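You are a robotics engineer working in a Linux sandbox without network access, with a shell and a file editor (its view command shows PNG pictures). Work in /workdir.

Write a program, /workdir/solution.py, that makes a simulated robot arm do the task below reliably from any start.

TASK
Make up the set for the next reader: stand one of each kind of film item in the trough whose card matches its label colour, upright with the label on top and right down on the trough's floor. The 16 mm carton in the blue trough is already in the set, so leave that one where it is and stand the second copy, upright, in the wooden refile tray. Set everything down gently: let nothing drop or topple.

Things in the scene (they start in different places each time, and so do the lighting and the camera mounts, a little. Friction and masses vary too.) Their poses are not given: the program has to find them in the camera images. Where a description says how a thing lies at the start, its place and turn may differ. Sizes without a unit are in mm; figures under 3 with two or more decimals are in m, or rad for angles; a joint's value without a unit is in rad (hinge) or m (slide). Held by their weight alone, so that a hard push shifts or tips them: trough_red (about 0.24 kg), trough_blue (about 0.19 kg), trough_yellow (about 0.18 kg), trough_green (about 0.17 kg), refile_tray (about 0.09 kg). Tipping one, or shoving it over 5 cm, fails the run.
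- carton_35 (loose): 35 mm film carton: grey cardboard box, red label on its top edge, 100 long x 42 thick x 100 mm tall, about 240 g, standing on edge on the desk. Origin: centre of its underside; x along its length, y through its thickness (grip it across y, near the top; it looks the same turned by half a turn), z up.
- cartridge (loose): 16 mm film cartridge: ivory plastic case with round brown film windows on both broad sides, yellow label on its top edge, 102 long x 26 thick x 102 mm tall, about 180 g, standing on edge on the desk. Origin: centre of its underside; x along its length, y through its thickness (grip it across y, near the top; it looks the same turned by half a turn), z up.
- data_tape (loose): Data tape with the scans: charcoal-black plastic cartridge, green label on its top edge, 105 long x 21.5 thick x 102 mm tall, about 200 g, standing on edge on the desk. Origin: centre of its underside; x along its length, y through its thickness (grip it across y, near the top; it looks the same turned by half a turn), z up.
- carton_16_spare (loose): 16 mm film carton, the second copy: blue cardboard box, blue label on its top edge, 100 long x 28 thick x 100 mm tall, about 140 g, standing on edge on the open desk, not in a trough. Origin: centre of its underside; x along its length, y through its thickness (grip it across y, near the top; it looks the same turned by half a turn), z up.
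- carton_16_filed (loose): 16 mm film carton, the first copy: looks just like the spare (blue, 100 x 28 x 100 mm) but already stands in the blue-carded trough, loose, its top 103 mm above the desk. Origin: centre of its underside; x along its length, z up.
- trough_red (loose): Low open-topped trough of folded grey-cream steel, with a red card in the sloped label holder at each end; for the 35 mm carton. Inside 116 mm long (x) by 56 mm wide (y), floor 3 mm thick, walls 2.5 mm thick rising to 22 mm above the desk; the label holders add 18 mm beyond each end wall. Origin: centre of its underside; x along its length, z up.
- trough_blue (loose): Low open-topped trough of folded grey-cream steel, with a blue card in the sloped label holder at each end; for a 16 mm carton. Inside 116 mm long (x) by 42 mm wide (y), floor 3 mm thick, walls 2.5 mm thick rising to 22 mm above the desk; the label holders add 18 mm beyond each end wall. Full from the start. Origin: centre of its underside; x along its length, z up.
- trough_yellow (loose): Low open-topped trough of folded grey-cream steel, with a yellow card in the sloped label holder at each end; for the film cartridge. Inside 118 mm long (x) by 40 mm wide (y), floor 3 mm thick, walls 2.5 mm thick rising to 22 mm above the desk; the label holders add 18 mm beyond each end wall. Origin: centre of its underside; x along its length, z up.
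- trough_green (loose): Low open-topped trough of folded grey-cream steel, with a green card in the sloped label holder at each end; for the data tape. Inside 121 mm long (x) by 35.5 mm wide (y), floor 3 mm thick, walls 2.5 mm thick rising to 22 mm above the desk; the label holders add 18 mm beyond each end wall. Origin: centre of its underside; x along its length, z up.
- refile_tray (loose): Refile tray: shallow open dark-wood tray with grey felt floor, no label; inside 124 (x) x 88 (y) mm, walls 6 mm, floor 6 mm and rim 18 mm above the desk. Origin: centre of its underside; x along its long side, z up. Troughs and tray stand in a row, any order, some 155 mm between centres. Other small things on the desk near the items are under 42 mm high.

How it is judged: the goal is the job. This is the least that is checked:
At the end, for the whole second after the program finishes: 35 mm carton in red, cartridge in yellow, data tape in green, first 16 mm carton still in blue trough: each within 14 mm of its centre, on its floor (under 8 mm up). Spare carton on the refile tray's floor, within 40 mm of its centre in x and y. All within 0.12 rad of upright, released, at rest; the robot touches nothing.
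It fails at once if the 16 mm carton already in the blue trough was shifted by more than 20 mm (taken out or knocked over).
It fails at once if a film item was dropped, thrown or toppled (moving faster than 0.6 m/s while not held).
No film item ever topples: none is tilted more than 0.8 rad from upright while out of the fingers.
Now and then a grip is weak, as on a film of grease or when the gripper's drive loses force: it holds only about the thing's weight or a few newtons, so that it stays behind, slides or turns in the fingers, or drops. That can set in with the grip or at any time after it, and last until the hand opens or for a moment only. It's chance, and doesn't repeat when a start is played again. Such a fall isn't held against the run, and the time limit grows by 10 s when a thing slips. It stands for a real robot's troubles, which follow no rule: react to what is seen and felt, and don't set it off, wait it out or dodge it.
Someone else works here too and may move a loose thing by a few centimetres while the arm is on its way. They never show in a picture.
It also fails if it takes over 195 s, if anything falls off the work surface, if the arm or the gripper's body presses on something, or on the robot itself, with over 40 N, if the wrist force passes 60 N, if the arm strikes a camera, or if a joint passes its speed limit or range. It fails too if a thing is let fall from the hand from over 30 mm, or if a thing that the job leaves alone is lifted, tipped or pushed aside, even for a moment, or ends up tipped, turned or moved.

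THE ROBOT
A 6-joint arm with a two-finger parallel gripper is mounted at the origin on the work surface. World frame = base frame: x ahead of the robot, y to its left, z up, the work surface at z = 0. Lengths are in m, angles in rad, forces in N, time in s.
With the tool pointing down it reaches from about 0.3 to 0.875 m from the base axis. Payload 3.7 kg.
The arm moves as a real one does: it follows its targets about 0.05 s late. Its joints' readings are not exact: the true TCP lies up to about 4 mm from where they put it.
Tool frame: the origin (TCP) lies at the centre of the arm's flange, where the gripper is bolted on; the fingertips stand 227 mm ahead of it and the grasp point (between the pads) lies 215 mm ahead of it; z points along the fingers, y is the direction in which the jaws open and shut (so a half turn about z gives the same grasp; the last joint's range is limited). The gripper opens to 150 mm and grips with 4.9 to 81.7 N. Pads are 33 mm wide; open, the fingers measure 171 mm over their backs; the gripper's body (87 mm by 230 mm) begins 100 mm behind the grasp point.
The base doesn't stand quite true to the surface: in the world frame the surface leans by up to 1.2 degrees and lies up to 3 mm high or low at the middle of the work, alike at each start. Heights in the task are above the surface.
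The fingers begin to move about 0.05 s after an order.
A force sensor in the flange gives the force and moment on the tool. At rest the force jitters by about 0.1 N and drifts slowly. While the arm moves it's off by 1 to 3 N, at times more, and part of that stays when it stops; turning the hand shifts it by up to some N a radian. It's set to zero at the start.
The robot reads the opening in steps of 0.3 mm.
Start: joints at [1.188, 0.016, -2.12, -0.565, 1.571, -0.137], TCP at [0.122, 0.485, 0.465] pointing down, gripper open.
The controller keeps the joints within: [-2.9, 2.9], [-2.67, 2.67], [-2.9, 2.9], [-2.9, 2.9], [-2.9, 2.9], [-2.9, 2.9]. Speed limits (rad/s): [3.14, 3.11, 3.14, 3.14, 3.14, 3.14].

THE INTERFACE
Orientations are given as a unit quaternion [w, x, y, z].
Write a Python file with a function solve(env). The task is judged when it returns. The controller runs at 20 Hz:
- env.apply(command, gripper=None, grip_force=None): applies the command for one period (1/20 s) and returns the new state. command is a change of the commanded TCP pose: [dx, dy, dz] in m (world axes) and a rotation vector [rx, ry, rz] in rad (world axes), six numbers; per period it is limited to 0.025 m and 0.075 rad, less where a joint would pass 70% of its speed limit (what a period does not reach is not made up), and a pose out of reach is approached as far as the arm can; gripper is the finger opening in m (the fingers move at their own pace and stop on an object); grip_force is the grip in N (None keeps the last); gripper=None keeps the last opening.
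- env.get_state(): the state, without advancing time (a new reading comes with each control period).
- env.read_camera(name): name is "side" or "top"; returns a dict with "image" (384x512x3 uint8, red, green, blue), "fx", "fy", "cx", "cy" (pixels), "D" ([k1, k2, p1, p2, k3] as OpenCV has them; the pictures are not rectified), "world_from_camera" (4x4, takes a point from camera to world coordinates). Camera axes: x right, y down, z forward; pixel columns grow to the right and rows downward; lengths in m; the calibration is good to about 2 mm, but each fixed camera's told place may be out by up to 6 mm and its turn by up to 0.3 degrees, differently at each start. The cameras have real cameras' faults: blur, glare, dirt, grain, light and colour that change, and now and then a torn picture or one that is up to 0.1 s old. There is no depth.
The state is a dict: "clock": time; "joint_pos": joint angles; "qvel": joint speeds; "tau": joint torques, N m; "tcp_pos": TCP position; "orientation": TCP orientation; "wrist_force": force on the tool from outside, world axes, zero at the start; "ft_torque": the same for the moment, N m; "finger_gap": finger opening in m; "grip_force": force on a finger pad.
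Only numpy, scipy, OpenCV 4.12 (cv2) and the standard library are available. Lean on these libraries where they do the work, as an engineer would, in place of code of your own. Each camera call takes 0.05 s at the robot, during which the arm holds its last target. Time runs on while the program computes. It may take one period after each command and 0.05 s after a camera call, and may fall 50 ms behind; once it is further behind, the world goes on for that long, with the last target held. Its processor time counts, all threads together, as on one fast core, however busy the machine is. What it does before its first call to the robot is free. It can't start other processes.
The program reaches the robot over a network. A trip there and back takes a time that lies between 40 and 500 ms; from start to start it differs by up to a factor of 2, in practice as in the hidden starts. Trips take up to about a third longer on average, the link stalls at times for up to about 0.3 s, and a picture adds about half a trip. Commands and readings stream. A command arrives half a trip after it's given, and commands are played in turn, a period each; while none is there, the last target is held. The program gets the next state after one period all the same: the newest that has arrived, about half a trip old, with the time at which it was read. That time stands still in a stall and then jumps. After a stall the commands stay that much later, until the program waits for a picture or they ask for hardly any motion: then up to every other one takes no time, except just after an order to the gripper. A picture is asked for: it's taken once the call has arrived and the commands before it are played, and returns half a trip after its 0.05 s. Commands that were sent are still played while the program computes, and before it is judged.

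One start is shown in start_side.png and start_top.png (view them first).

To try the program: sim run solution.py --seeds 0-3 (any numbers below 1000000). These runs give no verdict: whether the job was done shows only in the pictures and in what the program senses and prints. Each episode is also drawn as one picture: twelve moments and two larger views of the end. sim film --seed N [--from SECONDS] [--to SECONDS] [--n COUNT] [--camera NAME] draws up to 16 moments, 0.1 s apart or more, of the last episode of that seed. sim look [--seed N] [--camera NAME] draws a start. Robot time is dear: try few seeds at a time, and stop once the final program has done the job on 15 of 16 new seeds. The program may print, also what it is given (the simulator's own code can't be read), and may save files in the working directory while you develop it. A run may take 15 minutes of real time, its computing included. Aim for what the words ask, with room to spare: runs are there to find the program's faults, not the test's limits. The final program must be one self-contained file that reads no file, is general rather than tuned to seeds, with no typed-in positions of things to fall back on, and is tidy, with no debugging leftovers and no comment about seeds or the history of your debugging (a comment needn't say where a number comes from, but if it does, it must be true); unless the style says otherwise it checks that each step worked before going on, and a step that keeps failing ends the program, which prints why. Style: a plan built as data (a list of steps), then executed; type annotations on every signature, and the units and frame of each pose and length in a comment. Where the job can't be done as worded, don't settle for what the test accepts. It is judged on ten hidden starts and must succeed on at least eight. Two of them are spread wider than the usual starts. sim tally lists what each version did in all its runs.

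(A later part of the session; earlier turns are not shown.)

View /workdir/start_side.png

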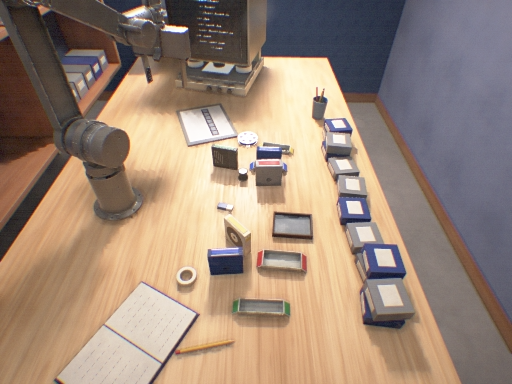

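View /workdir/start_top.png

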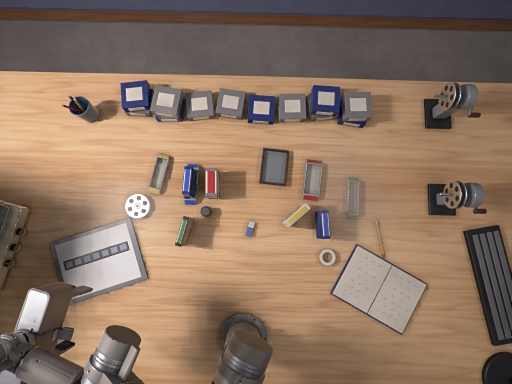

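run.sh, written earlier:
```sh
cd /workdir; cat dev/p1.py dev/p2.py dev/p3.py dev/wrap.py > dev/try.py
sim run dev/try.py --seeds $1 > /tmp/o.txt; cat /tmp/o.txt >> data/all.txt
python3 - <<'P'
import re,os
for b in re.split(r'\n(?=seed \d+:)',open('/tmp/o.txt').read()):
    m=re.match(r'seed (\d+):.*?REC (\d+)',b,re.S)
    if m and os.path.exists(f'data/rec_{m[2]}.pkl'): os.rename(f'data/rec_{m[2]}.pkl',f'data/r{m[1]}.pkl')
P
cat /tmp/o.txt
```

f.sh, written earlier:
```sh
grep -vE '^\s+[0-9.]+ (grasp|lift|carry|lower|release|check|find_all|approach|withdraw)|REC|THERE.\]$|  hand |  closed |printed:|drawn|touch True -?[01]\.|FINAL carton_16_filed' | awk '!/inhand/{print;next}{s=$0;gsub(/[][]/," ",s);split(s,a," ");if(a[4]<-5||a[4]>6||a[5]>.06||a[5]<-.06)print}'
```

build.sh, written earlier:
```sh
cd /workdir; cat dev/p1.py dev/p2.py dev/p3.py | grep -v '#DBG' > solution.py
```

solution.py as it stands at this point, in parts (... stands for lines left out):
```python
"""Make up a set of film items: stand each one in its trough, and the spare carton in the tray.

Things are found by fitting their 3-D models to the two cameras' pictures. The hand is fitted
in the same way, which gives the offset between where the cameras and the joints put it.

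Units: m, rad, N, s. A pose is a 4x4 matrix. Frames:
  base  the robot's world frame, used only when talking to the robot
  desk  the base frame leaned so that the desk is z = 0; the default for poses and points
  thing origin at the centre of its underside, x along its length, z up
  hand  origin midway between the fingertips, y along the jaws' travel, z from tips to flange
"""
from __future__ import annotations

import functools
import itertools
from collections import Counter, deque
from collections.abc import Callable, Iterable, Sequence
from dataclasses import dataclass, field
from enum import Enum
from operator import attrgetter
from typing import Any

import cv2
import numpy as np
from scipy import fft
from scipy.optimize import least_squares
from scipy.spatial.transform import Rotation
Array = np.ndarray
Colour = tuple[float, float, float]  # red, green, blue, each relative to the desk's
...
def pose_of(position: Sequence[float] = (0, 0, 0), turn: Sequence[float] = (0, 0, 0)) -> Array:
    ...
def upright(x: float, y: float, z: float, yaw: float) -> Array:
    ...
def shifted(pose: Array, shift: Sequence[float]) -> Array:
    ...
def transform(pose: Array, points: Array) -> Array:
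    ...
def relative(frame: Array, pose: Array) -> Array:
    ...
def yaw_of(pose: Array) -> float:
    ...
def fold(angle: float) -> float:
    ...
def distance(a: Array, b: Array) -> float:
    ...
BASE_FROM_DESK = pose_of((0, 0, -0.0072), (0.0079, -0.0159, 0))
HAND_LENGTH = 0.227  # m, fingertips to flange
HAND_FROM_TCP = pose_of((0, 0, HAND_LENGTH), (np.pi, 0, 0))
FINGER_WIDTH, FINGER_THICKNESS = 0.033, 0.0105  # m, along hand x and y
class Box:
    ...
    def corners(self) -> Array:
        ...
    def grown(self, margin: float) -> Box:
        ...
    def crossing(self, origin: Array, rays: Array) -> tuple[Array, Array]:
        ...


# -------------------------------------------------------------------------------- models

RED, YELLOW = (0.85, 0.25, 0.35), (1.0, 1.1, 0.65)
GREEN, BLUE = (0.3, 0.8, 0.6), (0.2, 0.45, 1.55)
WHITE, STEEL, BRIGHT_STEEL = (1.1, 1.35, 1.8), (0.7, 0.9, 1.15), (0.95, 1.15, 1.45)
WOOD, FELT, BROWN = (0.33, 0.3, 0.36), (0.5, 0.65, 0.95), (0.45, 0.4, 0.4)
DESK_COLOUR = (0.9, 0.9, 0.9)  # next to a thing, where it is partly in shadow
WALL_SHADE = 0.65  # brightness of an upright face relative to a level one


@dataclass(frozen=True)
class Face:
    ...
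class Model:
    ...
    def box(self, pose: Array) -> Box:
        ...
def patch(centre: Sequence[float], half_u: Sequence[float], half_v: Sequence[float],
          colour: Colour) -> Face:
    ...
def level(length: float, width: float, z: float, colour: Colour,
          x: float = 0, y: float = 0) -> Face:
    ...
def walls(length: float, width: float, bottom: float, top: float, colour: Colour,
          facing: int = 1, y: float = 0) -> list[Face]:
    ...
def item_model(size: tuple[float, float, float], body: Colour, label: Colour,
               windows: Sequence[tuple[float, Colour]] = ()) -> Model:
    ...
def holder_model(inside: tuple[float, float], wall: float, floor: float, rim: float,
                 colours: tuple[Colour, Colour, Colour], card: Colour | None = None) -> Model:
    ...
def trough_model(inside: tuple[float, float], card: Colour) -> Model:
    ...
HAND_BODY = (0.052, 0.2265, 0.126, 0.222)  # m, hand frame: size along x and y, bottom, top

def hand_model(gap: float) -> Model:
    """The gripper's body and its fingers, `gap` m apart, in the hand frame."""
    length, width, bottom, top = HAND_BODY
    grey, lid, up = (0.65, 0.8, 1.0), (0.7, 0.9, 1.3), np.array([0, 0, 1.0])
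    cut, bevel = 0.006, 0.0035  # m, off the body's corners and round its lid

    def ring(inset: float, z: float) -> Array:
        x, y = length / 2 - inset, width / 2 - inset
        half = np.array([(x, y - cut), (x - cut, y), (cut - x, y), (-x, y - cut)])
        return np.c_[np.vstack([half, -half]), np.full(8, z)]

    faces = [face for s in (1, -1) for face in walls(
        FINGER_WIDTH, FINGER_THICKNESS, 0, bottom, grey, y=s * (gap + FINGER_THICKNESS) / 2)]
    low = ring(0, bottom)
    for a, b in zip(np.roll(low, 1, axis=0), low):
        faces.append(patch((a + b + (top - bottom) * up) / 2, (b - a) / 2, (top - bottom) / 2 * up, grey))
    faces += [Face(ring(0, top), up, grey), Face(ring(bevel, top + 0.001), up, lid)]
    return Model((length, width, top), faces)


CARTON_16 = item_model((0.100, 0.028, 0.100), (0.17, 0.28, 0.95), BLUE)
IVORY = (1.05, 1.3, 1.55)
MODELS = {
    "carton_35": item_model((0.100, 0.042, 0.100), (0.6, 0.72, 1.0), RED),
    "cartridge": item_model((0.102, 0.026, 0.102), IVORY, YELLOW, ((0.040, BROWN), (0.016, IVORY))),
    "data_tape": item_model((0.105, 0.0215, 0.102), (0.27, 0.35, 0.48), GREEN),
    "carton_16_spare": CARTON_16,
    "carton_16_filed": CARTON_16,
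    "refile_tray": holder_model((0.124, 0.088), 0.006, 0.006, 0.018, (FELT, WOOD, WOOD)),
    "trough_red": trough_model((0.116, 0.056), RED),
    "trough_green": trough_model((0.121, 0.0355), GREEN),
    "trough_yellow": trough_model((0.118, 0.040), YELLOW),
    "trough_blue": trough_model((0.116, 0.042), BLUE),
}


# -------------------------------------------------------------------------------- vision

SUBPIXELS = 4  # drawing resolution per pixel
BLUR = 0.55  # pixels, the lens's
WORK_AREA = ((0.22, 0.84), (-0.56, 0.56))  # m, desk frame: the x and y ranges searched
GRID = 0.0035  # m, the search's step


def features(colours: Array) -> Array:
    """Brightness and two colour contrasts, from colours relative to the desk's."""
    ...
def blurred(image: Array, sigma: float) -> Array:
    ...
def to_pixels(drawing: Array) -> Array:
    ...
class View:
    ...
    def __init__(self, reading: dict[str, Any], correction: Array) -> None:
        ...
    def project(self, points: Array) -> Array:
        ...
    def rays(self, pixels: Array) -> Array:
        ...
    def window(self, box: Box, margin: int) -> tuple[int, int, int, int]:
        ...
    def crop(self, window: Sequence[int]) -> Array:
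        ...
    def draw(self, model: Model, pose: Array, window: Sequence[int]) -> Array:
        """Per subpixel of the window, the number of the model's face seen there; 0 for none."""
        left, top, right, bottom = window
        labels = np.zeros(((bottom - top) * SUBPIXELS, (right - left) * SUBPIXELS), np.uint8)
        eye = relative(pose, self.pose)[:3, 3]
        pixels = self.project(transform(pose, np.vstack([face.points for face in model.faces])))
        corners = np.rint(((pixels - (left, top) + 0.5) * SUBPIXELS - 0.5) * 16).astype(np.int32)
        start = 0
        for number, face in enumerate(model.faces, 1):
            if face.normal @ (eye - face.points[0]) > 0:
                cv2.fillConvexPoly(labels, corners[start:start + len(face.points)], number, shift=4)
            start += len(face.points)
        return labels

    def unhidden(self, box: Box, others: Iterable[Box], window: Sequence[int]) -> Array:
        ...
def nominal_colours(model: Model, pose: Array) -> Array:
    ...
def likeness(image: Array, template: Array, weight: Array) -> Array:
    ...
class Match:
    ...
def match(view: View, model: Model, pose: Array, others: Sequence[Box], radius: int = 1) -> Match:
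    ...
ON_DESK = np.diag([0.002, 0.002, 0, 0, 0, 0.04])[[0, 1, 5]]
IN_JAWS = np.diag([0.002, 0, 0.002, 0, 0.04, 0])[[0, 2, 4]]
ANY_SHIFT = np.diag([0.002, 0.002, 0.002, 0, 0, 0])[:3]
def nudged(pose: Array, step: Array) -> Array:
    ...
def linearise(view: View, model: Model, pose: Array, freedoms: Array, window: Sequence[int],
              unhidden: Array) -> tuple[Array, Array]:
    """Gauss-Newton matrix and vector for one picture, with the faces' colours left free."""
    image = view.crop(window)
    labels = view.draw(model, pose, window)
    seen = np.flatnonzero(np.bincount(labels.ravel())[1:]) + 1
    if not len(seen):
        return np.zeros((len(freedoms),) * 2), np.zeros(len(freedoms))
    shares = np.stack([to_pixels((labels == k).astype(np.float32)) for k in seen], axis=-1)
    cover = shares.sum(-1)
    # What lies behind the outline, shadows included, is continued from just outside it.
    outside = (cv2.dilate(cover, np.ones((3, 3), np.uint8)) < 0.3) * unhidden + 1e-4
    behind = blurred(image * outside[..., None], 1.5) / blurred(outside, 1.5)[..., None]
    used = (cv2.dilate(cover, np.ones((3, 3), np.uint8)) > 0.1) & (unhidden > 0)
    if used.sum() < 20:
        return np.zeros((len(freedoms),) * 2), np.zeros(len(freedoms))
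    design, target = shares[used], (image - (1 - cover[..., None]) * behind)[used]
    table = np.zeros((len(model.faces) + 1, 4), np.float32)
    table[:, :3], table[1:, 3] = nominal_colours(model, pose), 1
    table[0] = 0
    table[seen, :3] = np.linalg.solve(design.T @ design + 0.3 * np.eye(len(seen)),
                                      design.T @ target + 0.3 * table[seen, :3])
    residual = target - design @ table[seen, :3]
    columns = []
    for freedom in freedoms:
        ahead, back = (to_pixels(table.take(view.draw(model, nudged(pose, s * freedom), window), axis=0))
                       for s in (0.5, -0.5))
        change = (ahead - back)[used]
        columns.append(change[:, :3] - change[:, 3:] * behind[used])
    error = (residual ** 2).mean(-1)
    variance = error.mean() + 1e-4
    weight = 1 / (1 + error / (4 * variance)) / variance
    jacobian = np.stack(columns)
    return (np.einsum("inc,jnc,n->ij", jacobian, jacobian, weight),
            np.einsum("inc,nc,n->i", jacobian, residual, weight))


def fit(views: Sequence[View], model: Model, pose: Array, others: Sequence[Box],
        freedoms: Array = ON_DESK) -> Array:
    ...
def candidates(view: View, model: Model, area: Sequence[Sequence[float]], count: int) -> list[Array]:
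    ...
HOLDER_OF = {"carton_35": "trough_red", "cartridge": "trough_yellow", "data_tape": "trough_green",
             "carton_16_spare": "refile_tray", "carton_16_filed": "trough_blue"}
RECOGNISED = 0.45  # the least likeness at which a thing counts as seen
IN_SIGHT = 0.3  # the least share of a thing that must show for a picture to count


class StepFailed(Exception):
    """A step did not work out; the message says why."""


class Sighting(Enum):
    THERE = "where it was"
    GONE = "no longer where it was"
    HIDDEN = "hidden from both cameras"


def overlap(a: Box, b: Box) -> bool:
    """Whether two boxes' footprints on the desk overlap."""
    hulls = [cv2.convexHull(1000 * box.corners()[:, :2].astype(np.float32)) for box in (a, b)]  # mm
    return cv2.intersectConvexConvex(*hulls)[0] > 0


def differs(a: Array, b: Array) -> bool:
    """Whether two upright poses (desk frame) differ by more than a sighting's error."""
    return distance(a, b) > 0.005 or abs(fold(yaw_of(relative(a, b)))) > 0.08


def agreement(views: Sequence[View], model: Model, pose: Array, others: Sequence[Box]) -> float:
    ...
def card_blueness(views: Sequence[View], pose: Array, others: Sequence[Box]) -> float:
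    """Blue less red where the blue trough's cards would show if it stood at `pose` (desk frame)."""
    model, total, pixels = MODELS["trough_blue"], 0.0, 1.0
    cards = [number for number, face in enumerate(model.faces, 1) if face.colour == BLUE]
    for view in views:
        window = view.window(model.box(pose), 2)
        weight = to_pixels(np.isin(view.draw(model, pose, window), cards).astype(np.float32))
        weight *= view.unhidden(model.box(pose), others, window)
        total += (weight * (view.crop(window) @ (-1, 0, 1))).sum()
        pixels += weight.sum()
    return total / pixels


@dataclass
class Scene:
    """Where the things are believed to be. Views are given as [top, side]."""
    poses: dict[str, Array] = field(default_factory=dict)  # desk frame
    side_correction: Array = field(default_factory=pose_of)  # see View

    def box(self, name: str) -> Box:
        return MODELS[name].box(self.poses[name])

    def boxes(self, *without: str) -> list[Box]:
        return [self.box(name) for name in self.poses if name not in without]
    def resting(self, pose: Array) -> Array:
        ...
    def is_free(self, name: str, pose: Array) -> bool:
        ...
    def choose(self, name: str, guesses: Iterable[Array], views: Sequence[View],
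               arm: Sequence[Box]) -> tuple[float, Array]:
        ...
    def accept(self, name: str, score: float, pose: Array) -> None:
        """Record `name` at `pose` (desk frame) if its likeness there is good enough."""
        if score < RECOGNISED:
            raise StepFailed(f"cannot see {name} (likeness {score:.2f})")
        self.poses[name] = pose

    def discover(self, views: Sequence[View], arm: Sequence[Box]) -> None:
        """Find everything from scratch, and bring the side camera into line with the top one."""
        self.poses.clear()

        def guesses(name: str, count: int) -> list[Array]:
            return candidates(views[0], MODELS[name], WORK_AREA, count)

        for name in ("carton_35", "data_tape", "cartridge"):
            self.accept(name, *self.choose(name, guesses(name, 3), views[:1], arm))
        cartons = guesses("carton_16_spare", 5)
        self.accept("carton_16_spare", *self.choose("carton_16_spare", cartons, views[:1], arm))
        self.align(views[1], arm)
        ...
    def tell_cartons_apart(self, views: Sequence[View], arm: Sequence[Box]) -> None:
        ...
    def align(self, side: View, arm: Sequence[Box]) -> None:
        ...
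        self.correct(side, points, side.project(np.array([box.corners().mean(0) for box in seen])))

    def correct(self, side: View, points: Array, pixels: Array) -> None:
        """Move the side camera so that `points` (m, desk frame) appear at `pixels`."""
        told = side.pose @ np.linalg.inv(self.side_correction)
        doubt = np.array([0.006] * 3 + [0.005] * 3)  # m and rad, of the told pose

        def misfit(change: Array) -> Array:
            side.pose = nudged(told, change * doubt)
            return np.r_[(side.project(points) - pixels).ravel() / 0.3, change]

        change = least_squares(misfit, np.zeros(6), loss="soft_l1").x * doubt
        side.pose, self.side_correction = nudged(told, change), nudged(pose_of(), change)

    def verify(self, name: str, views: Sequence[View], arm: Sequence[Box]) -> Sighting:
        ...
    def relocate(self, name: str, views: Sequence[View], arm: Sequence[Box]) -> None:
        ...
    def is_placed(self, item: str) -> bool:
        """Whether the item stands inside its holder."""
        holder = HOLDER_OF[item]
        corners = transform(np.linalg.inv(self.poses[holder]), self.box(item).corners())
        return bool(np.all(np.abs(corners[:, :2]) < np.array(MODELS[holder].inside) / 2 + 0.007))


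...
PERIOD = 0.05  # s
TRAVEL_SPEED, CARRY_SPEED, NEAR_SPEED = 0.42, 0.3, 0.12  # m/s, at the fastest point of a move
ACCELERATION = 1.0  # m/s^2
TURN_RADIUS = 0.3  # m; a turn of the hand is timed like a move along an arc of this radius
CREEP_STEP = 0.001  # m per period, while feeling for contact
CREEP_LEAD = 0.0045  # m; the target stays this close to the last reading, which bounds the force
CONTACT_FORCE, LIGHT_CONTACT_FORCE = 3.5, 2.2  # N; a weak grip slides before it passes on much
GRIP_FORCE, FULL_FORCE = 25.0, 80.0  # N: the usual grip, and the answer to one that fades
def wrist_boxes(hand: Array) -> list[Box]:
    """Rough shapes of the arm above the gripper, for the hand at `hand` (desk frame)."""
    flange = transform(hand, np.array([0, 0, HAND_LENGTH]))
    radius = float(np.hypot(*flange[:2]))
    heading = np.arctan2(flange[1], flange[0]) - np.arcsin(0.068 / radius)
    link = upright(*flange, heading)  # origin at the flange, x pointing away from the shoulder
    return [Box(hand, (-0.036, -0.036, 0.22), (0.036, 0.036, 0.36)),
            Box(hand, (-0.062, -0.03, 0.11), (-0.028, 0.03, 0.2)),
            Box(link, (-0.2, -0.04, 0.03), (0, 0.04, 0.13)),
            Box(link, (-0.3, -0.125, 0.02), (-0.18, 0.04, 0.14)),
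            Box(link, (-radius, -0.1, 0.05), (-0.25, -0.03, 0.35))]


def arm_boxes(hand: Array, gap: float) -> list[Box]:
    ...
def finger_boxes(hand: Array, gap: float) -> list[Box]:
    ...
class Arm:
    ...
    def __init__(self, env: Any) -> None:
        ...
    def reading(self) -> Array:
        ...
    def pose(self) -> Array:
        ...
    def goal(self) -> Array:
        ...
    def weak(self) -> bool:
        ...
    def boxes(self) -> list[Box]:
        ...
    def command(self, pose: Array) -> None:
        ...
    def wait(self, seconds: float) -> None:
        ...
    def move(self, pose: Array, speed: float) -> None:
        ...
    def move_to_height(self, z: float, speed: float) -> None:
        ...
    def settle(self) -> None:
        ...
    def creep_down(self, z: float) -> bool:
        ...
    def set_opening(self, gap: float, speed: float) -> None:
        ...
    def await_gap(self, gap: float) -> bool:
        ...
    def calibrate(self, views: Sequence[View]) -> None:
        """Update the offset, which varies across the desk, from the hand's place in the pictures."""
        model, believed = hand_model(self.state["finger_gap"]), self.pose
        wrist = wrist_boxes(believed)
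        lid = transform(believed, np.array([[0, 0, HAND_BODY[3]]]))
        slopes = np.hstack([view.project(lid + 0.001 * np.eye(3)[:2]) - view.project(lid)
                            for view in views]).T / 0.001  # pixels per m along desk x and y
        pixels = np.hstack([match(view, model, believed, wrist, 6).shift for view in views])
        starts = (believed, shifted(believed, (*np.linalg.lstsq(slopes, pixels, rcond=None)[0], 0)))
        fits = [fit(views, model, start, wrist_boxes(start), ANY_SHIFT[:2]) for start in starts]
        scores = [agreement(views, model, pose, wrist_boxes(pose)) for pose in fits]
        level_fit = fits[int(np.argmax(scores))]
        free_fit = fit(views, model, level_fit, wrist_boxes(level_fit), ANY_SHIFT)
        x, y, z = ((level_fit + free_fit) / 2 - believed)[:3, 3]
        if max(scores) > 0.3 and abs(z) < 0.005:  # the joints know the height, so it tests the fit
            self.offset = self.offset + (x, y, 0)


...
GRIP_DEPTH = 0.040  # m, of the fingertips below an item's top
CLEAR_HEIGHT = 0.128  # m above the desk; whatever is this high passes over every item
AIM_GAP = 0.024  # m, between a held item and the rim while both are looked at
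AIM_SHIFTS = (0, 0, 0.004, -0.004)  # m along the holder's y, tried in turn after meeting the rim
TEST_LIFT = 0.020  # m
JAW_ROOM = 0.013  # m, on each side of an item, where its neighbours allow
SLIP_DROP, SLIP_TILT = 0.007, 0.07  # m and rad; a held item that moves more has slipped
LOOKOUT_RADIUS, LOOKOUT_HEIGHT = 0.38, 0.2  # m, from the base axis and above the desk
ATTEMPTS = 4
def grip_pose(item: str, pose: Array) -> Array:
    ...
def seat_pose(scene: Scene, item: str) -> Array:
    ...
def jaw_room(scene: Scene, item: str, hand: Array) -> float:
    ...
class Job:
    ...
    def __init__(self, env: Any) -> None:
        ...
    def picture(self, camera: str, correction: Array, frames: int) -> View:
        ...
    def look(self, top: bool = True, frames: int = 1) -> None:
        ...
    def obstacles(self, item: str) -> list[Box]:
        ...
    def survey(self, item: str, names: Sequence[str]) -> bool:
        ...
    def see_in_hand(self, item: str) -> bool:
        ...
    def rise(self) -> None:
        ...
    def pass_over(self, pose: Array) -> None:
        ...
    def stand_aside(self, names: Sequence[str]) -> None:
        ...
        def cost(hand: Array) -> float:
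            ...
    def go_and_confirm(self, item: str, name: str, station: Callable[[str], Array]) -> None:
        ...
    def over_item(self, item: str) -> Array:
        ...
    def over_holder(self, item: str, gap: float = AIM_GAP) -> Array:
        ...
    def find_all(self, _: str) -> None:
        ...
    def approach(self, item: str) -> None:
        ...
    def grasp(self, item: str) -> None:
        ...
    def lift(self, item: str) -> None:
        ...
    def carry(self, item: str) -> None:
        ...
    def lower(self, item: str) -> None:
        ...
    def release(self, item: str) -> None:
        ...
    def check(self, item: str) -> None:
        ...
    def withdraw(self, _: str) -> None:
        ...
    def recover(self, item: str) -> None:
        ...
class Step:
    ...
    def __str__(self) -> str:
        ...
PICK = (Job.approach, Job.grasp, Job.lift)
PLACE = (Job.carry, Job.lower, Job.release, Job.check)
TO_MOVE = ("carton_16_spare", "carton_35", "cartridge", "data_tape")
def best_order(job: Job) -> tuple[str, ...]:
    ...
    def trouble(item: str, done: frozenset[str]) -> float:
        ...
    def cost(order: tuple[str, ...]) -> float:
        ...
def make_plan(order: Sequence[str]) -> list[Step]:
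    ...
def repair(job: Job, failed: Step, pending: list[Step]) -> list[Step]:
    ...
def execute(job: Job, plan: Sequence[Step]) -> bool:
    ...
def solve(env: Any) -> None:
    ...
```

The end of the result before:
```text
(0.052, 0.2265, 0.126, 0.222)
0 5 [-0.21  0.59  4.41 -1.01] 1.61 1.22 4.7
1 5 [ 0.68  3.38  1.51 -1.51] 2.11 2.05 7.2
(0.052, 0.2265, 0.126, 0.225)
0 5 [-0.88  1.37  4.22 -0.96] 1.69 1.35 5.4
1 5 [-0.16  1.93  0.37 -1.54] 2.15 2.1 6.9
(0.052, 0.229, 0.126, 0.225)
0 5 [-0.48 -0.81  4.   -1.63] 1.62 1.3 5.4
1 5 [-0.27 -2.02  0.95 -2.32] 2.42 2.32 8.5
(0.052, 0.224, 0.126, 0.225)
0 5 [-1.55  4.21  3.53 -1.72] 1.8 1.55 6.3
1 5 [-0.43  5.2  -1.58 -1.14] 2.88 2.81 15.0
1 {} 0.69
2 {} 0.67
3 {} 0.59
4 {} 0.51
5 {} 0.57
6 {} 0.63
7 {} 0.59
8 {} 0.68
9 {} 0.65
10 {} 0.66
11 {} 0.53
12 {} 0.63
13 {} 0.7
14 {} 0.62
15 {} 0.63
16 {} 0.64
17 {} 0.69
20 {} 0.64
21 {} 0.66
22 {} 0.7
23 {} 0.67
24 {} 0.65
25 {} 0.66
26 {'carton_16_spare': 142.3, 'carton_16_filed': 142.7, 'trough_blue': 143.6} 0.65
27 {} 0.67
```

```bash
cd /workdir; bash dev/build.sh; cp dev/wrap.py /tmp/wrap.bak; cat >> dev/wrap.py <<'E'
FINAL=False
_ap=_Env.apply
def _apply(s,c,gripper=None,grip_force=None):
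    j=_J[0] if _J else None
    s.n=getattr(s,'n',0)
    if j and j.arm.held_width and not hasattr(s,'done'):
        over=any(distance(j.arm.goal,j.scene.poses[h])<.012 for h in('trough_red','trough_green','trough_yellow'))
        if s.n or (over and j.arm.goal[2,3]<.115 if MODE==0 else np.hypot(c[0],c[1])>.008):
            s.n+=1;gripper=j.arm.held_width+.003
            if s.n>8:s.done=1
    return _ap(s,c,gripper,grip_force)
_Env.apply=_apply
E
echo MODE=0 >> dev/wrap.py; bash dev/run.sh 26 | bash dev/f.sh; cp $(ls -t pics/film_*_26.png | head -1) /tmp/a.png; echo MODE=1 >> dev/wrap.py; bash dev/run.sh 25 | bash dev/f.sh; cp $(ls -t pics/film_*_25.png | head -1) /tmp/b.png; cp dev/wrap.py dev/wrap_drop.py; cp /tmp/wrap.bak dev/wrap.py
```

View /tmp/a.png

View /tmp/b.png

```text
seed 26: ran (92.22 s, 7.6 s of it while the program computed)
  peaks (forces smoothed over 0.04 s; joint_speed as a share of its limit): {'wrist_N': 26.68, 'joint_speed': 0.33}
    the grip faded to 0 N; squeezing harder
       inhand [ -9.8   0.  -40.1] 0.001 0.54 0.15
    carton_35 has slipped in the fingers
    lower carton_35 failed: the item slipped out of the fingers
    14.8 recover carton_35
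    carton_35 is 5 mm from where it was
    the grip faded to 7 N; squeezing harder
       inhand [ -2.5  -0.  -22.5] -0.032 0.66 0.52
    data_tape has slipped in the fingers
    lift data_tape failed: the grip was too weak to trust
    39.2 recover data_tape
       inhand [ -4.1   0.  -10.5] -0.008 0.44 0.43
       touch True -2.7
    the set is made up
1 run
seed 25: ran (83.82 s, 6.45 s of it while the program computed)
  peaks (forces smoothed over 0.04 s; joint_speed as a share of its limit): {'wrist_N': 21.21, 'joint_speed': 0.3}
    the grip faded to 3 N; squeezing harder
    carry carton_16_spare failed: the item slipped out of the fingers
    11.6 recover carton_16_spare
    carton_16_spare is 115 mm from where it was
        ['trough_yellow'] ['GONE']
    the set is made up
1 run
```

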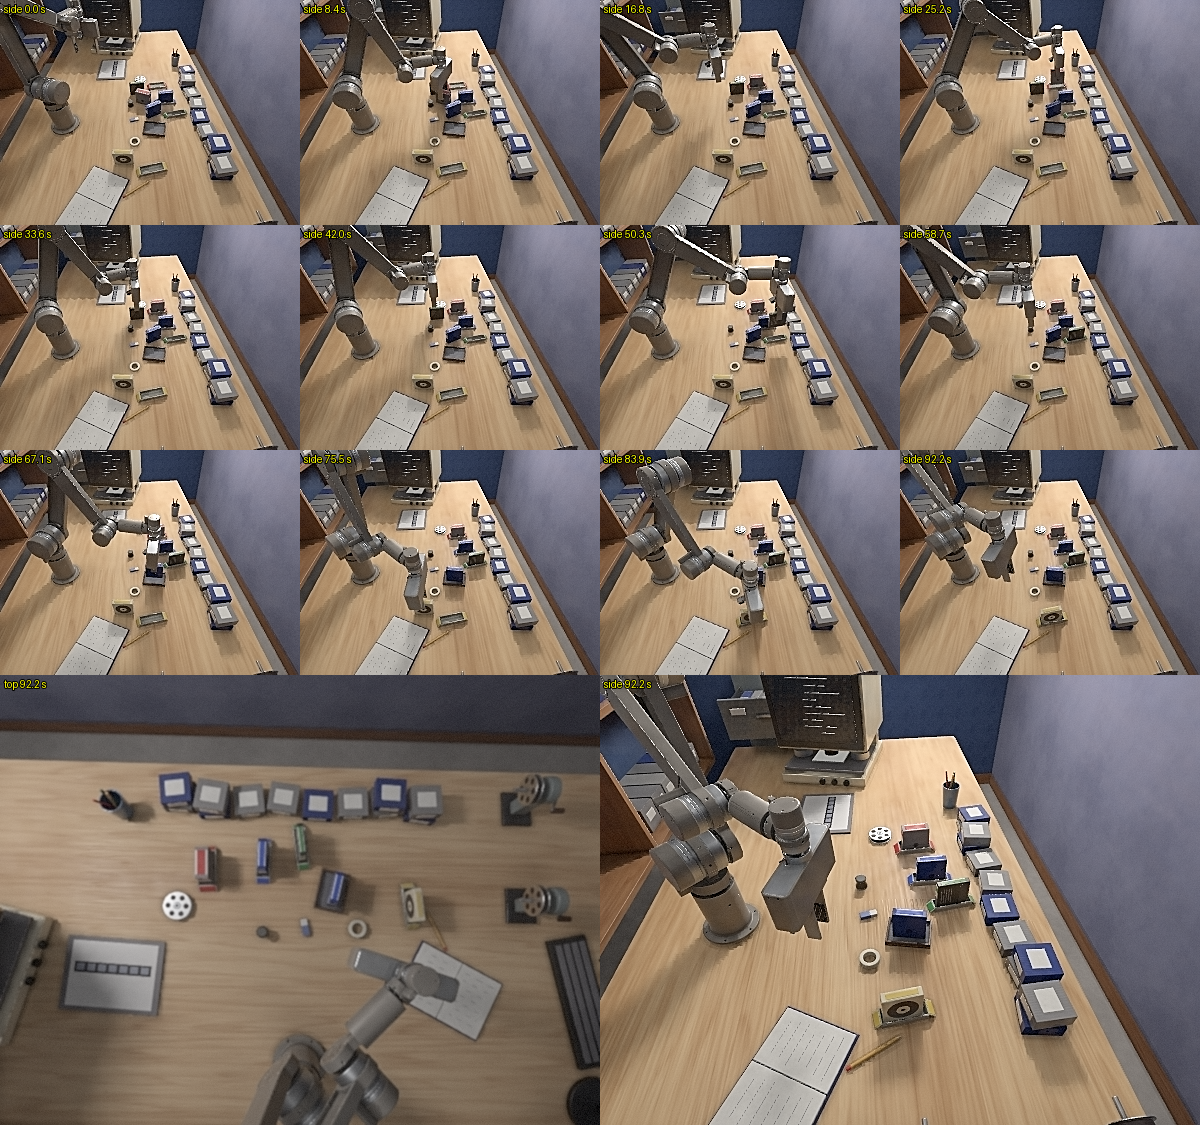

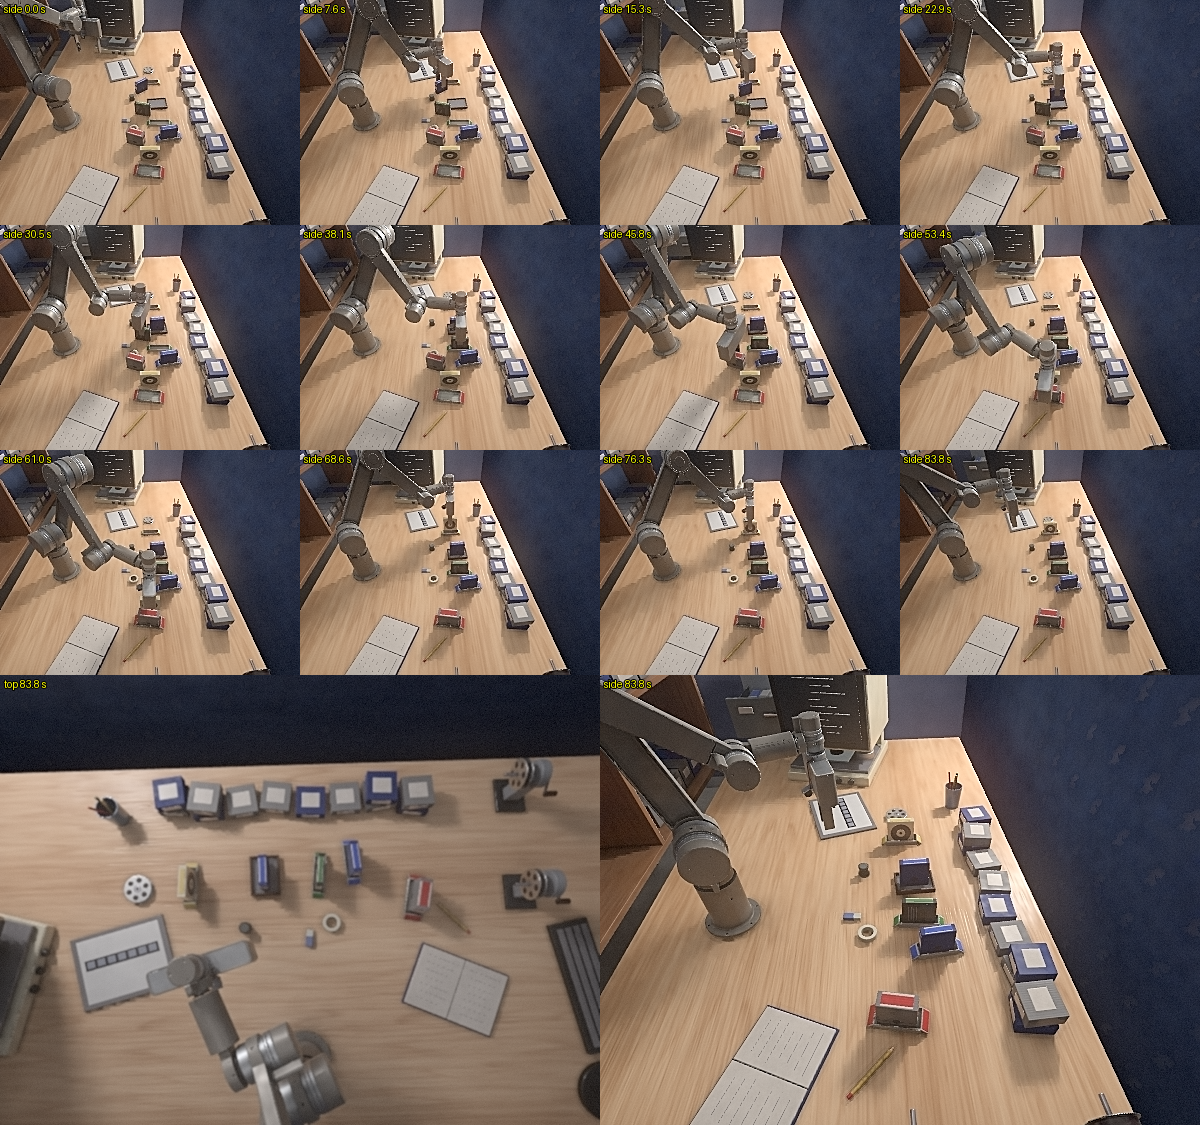

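```bash
cd /workdir; python3 - <<'E'
s=open('dev/p2.py').read()
s=s.replace('cannot see {name} (likeness','cannot see {name} standing upright (likeness')
s=s.replace('''class Sighting(Enum):
    THERE = "where it was"
    GONE = "no longer where it was"
    HIDDEN = "hidden from both cameras"
''','''class Sighting(Enum):
    """What the pictures say about the place where a thing is believed to be."""
    THERE = auto()
    GONE = auto()
    HIDDEN = auto()
''')
s=s.replace('''    """Where the things are believed to be. Views are given as [top, side]."""''','''    """Where the things are believed to be.

    `views` are [top, side]; `arm` holds the shapes of the arm, which may hide things.
    """''')
s=s.replace("field(default_factory=pose_of)  # see View","field(default_factory=pose_of)  # the true pose in the told pose's frame")
s=s.replace('''        def misfit(change: Array) -> Array:
''','''        def misfit(change: Array) -> Array:
            """Errors of the pixels and of the camera's pose, each as a share of its doubt."""
''')
s=s.replace('''        def guesses(name: str, count: int) -> list[Array]:
''','''        def guesses(name: str, count: int) -> list[Array]:
            """The likeliest poses (desk frame) of `name` anywhere in the work area."""
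''')
s=s.replace("Whether the item stands inside its holder.","Whether the item's outline lies inside its holder, give or take a sighting's error.")
s=s.replace('''        return bool(np.all(np.abs(corners[:, :2]) < np.array(MODELS[holder].inside) / 2 + 0.007))''','''        return bool(np.all(np.abs(corners[:, :2]) < np.array(MODELS[holder].inside) / 2 + 0.007))  # m''')
s=s.replace("self.box(item).corners())\n","self.box(item).corners())  # holder frame\n")
s=s.replace("abs(fold(yaw_of(relative(a, b)))) > 0.08","abs(fold(yaw_of(relative(a, b)))) > 0.08  # m, rad")
open('dev/p2.py','w').write(s)
s=open('dev/p1.py').read()
s=s.replace("from enum import Enum","from enum import Enum, auto")
s=s.replace('Units: m, rad, N, s. A pose is a 4x4 matrix. Frames:','Units: m, rad, N, s, for every number unless pixels are named. A pose is a 4x4 matrix. Frames:')
s=s.replace('''CARTON_16 = item_model''','''# Sizes in m, thing frame.
CARTON_16 = item_model''')
s=s.replace('''    def ring(inset: float, z: float) -> Array:
''','''    def ring(inset: float, z: float) -> Array:
        """The body's outline (m, hand frame) at height `z`, drawn in by `inset`."""
''')
s=s.replace("(0.1, 0.1)","(0.1, 0.1)")
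s=s.replace('''    """Gauss-Newton matrix and vector for one picture, with the faces' colours left free."""''','''    """Gauss-Newton matrix and vector at `pose` (desk frame), with the faces' colours left free."""''')
s=s.replace('''"""Per subpixel of the window, the number of the model's face seen there; 0 for none."""''','''"""Per subpixel, the number of the face seen with the model at `pose` (desk frame), or 0."""''')
s=s.replace("IVORY = (1.05, 1.3, 1.55)\n","").replace("WOOD, FELT, BROWN = (0.33, 0.3, 0.36), (0.5, 0.65, 0.95), (0.45, 0.4, 0.4)","WOOD, FELT = (0.33, 0.3, 0.36), (0.5, 0.65, 0.95)\nIVORY, BROWN = (1.05, 1.3, 1.55), (0.45, 0.4, 0.4)")
s=s.replace("BLUR = 0.55  # pixels, the lens's","BLUR = 0.55  # pixels, allowed for the lens")
open('dev/p1.py','w').write(s)
s=open('dev/p3.py').read()
s=s.replace('''    """Rough shapes of the arm above the gripper, for the hand at `hand` (desk frame)."""''','''    """Rough shapes (m) of the arm above the gripper, for the hand at `hand` (desk frame)."""''')
s=s.replace("heading = np.arctan2(flange[1], flange[0]) - np.arcsin(0.068 / radius)","heading = np.arctan2(flange[1], flange[0]) - np.arcsin(0.068 / radius)  # 0.068 m: wrist offset")
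s=s.replace("        floor = ","        floor = ")
s=s.replace("if max(scores) > 0.3 and abs(z) < 0.005:  # the joints know the height, so it tests the fit","if max(scores) > 0.3 and abs(z) < 0.005:  # the joints give the height, which tests the fit")
s=s.replace("        level_fit = fits[int(np.argmax(scores))]\n","        # One fit keeps the height that the joints give and one does not; their mean is used.\n        level_fit = fits[int(np.argmax(scores))]\n")
open('dev/p3.py','w').write(s)
E
bash dev/build.sh; awk 'length>115{print FILENAME":"NR": "length}' solution.py; wc -l solution.py; python3 - <<'E'
import ast
t=ast.parse(open('/workdir/solution.py').read())
for n in ast.walk(t):
    if isinstance(n,ast.Lambda):print('lambda',n.lineno)
    if isinstance(n,ast.FunctionDef):
        if n.returns is None or any(a.annotation is None and a.arg!='self' for a in n.args.args):print('unannotated',n.name)
import re;src=open('/workdir/solution.py').read()
for w in set(re.findall(r'^(?:def |class |    def )?([A-Za-z_]{4,})(?= =|\(|,)',src,re.M)):
    if len(re.findall(r'\b'+w+r'\b',src))<2:print('unused',w)
E
sed -n '/^class Arm/,/^# -.* job/p' solution.py
```

```text
1200 solution.py
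unused __str__
class Arm:
    """Moves the hand. Poses passed in and out are the hand's, in the desk frame as seen."""

    def __init__(self, env: Any) -> None:
        self.env = env
        self.state = env.get_state()
        self.offset = np.zeros(3)  # m, desk frame: where the hand is seen less where the joints put it
        self.target = self.reading()  # the commanded pose, desk frame as the joints have it
        self.opening = self.state["finger_gap"]  # m, the commanded gap
        self.force = GRIP_FORCE  # N, the commanded grip
        self.held_width: float | None = None  # m, the gap while a thing is held

    def reading(self) -> Array:
        """The hand's pose in the desk frame as the joints have it."""
        turn = Rotation.from_quat(self.state["orientation"], scalar_first=True).as_rotvec()
        return relative(BASE_FROM_DESK, pose_of(self.state["tcp_pos"], turn)) @ np.linalg.inv(HAND_FROM_TCP)

    @property
    def pose(self) -> Array:
        """Where the hand was at the last reading."""
        return shifted(self.reading(), self.offset)

    @property
    def goal(self) -> Array:
        """Where the hand has been told to be."""
        return shifted(self.target, self.offset)

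    @property
    def weak(self) -> bool:
        """Whether the present grip has been felt to fade."""
        return self.force > GRIP_FORCE

    def boxes(self) -> list[Box]:
        return arm_boxes(self.pose, self.state["finger_gap"])

    def command(self, pose: Array) -> None:
        """Spend one period going to `pose`; fails if what was held has left the fingers."""
        target = shifted(pose, -self.offset)
        old, new = (BASE_FROM_DESK @ p @ HAND_FROM_TCP for p in (self.target, target))
        turn = Rotation.from_matrix(new[:3, :3] @ old[:3, :3].T).as_rotvec()
        self.state = self.env.apply(np.r_[(new - old)[:3, 3], turn], self.opening, self.force)
        self.target = target
        if self.held_width and self.state["finger_gap"] < self.held_width - 0.006:
            self.held_width, self.force = None, GRIP_FORCE
            raise StepFailed("the item slipped out of the fingers")
        if self.held_width and not self.weak and self.state["grip_force"] < 0.9 * GRIP_FORCE:
            print(f"the grip faded to {self.state['grip_force']:.0f} N; squeezing harder")
            self.force = FULL_FORCE

    def wait(self, seconds: float) -> None:
        for _ in range(round(seconds / PERIOD)):
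            self.command(self.goal)

    def move(self, pose: Array, speed: float) -> None:
        """Go smoothly to `pose`, swinging round the base, at up to `speed` m/s."""
        start = self.goal
        a, b = (np.array([np.hypot(*p[:2, 3]), np.arctan2(p[1, 3], p[0, 3]), p[2, 3]]) for p in (start, pose))
        turn = Rotation.from_matrix(pose[:3, :3] @ start[:3, :3].T).as_rotvec()
        length = max(np.linalg.norm((b - a) * (1, max(a[0], b[0]), 1)), TURN_RADIUS * np.linalg.norm(turn))
        if length < 0.0003:
            return
        seconds = max(np.pi / 2 * length / speed, np.pi * np.sqrt(length / 2 / ACCELERATION))
        for share in (1 - np.cos(np.linspace(0, np.pi, int(seconds / PERIOD) + 3)[1:])) / 2:
            radius, azimuth, z = a + share * (b - a)
            step = pose_of(turn=share * turn) @ start
            step[:3, 3] = radius * np.cos(azimuth), radius * np.sin(azimuth), z
            self.command(step)

    def move_to_height(self, z: float, speed: float) -> None:
        """Go straight up or down until the fingertips are `z` m above the desk."""
        self.move(shifted(self.goal, (0, 0, z - self.goal[2, 3])), speed)

    def settle(self) -> None:
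        """Wait until the readings show the hand at its goal; fails if it does not get there."""
        for _ in range(40):
            error = relative(self.target, self.reading())
            if np.linalg.norm(error[:3, 3]) < 0.002 and np.abs(self.state["qvel"]).max() < 0.03:
                return
            self.command(self.goal)
        self.target = self.reading()
        raise StepFailed("the hand did not reach its goal")

    def creep_down(self, z: float) -> bool:
        """Lower the fingertips slowly towards height `z` (m); True if contact stops them first."""
        self.settle()
        forces = deque([self.state["wrist_force"][2]], maxlen=16)
        for _ in range(300):
            goal, height = self.goal, self.pose[2, 3]
            limit = LIGHT_CONTACT_FORCE if self.weak else CONTACT_FORCE
            if self.state["wrist_force"][2] - np.median(forces) > limit:
                self.move_to_height(height - 0.0005, NEAR_SPEED)
                return True
            if height < z + 0.0015:
                return False
            forces.append(self.state["wrist_force"][2])
            step = np.clip(goal[2, 3] - max(z, height - CREEP_LEAD), 0, CREEP_STEP)
            self.command(shifted(goal, (0, 0, -step)))
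        raise StepFailed("the hand stopped short without feeling contact")

    def set_opening(self, gap: float, speed: float) -> None:
        """Ramp the commanded gap to `gap` m at `speed` m/s."""
        for step in np.linspace(self.opening, gap, int(abs(gap - self.opening) / speed / PERIOD) + 2)[1:]:
            self.opening = float(step)
            self.command(self.goal)

    def await_gap(self, gap: float) -> bool:
        """Wait until the fingers have stayed about `gap` m apart for a moment; False after 2 s."""
        count = 0
        for _ in range(40):
            self.command(self.goal)
            count = count + 1 if abs(self.state["finger_gap"] - gap) < 0.002 else 0
            if count == 4:
                return True
        return False

    def calibrate(self, views: Sequence[View]) -> None:
        """Update the offset, which varies across the desk, from the hand's place in the pictures."""
        model, believed = hand_model(self.state["finger_gap"]), self.pose
        wrist = wrist_boxes(believed)
        lid = transform(believed, np.array([[0, 0, HAND_BODY[3]]]))
        slopes = np.hstack([view.project(lid + 0.001 * np.eye(3)[:2]) - view.project(lid)
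                            for view in views]).T / 0.001  # pixels per m along desk x and y
        pixels = np.hstack([match(view, model, believed, wrist, 6).shift for view in views])
        starts = (believed, shifted(believed, (*np.linalg.lstsq(slopes, pixels, rcond=None)[0], 0)))
        fits = [fit(views, model, start, wrist_boxes(start), ANY_SHIFT[:2]) for start in starts]
        scores = [agreement(views, model, pose, wrist_boxes(pose)) for pose in fits]
        # One fit keeps the height that the joints give and one does not; their mean is used.
        level_fit = fits[int(np.argmax(scores))]
        free_fit = fit(views, model, level_fit, wrist_boxes(level_fit), ANY_SHIFT)
        x, y, z = ((level_fit + free_fit) / 2 - believed)[:3, 3]
        if max(scores) > 0.3 and abs(z) < 0.005:  # the joints give the height, which tests the fit
            self.offset = self.offset + (x, y, 0)


# ----------------------------------------------------------------------------------- job
```

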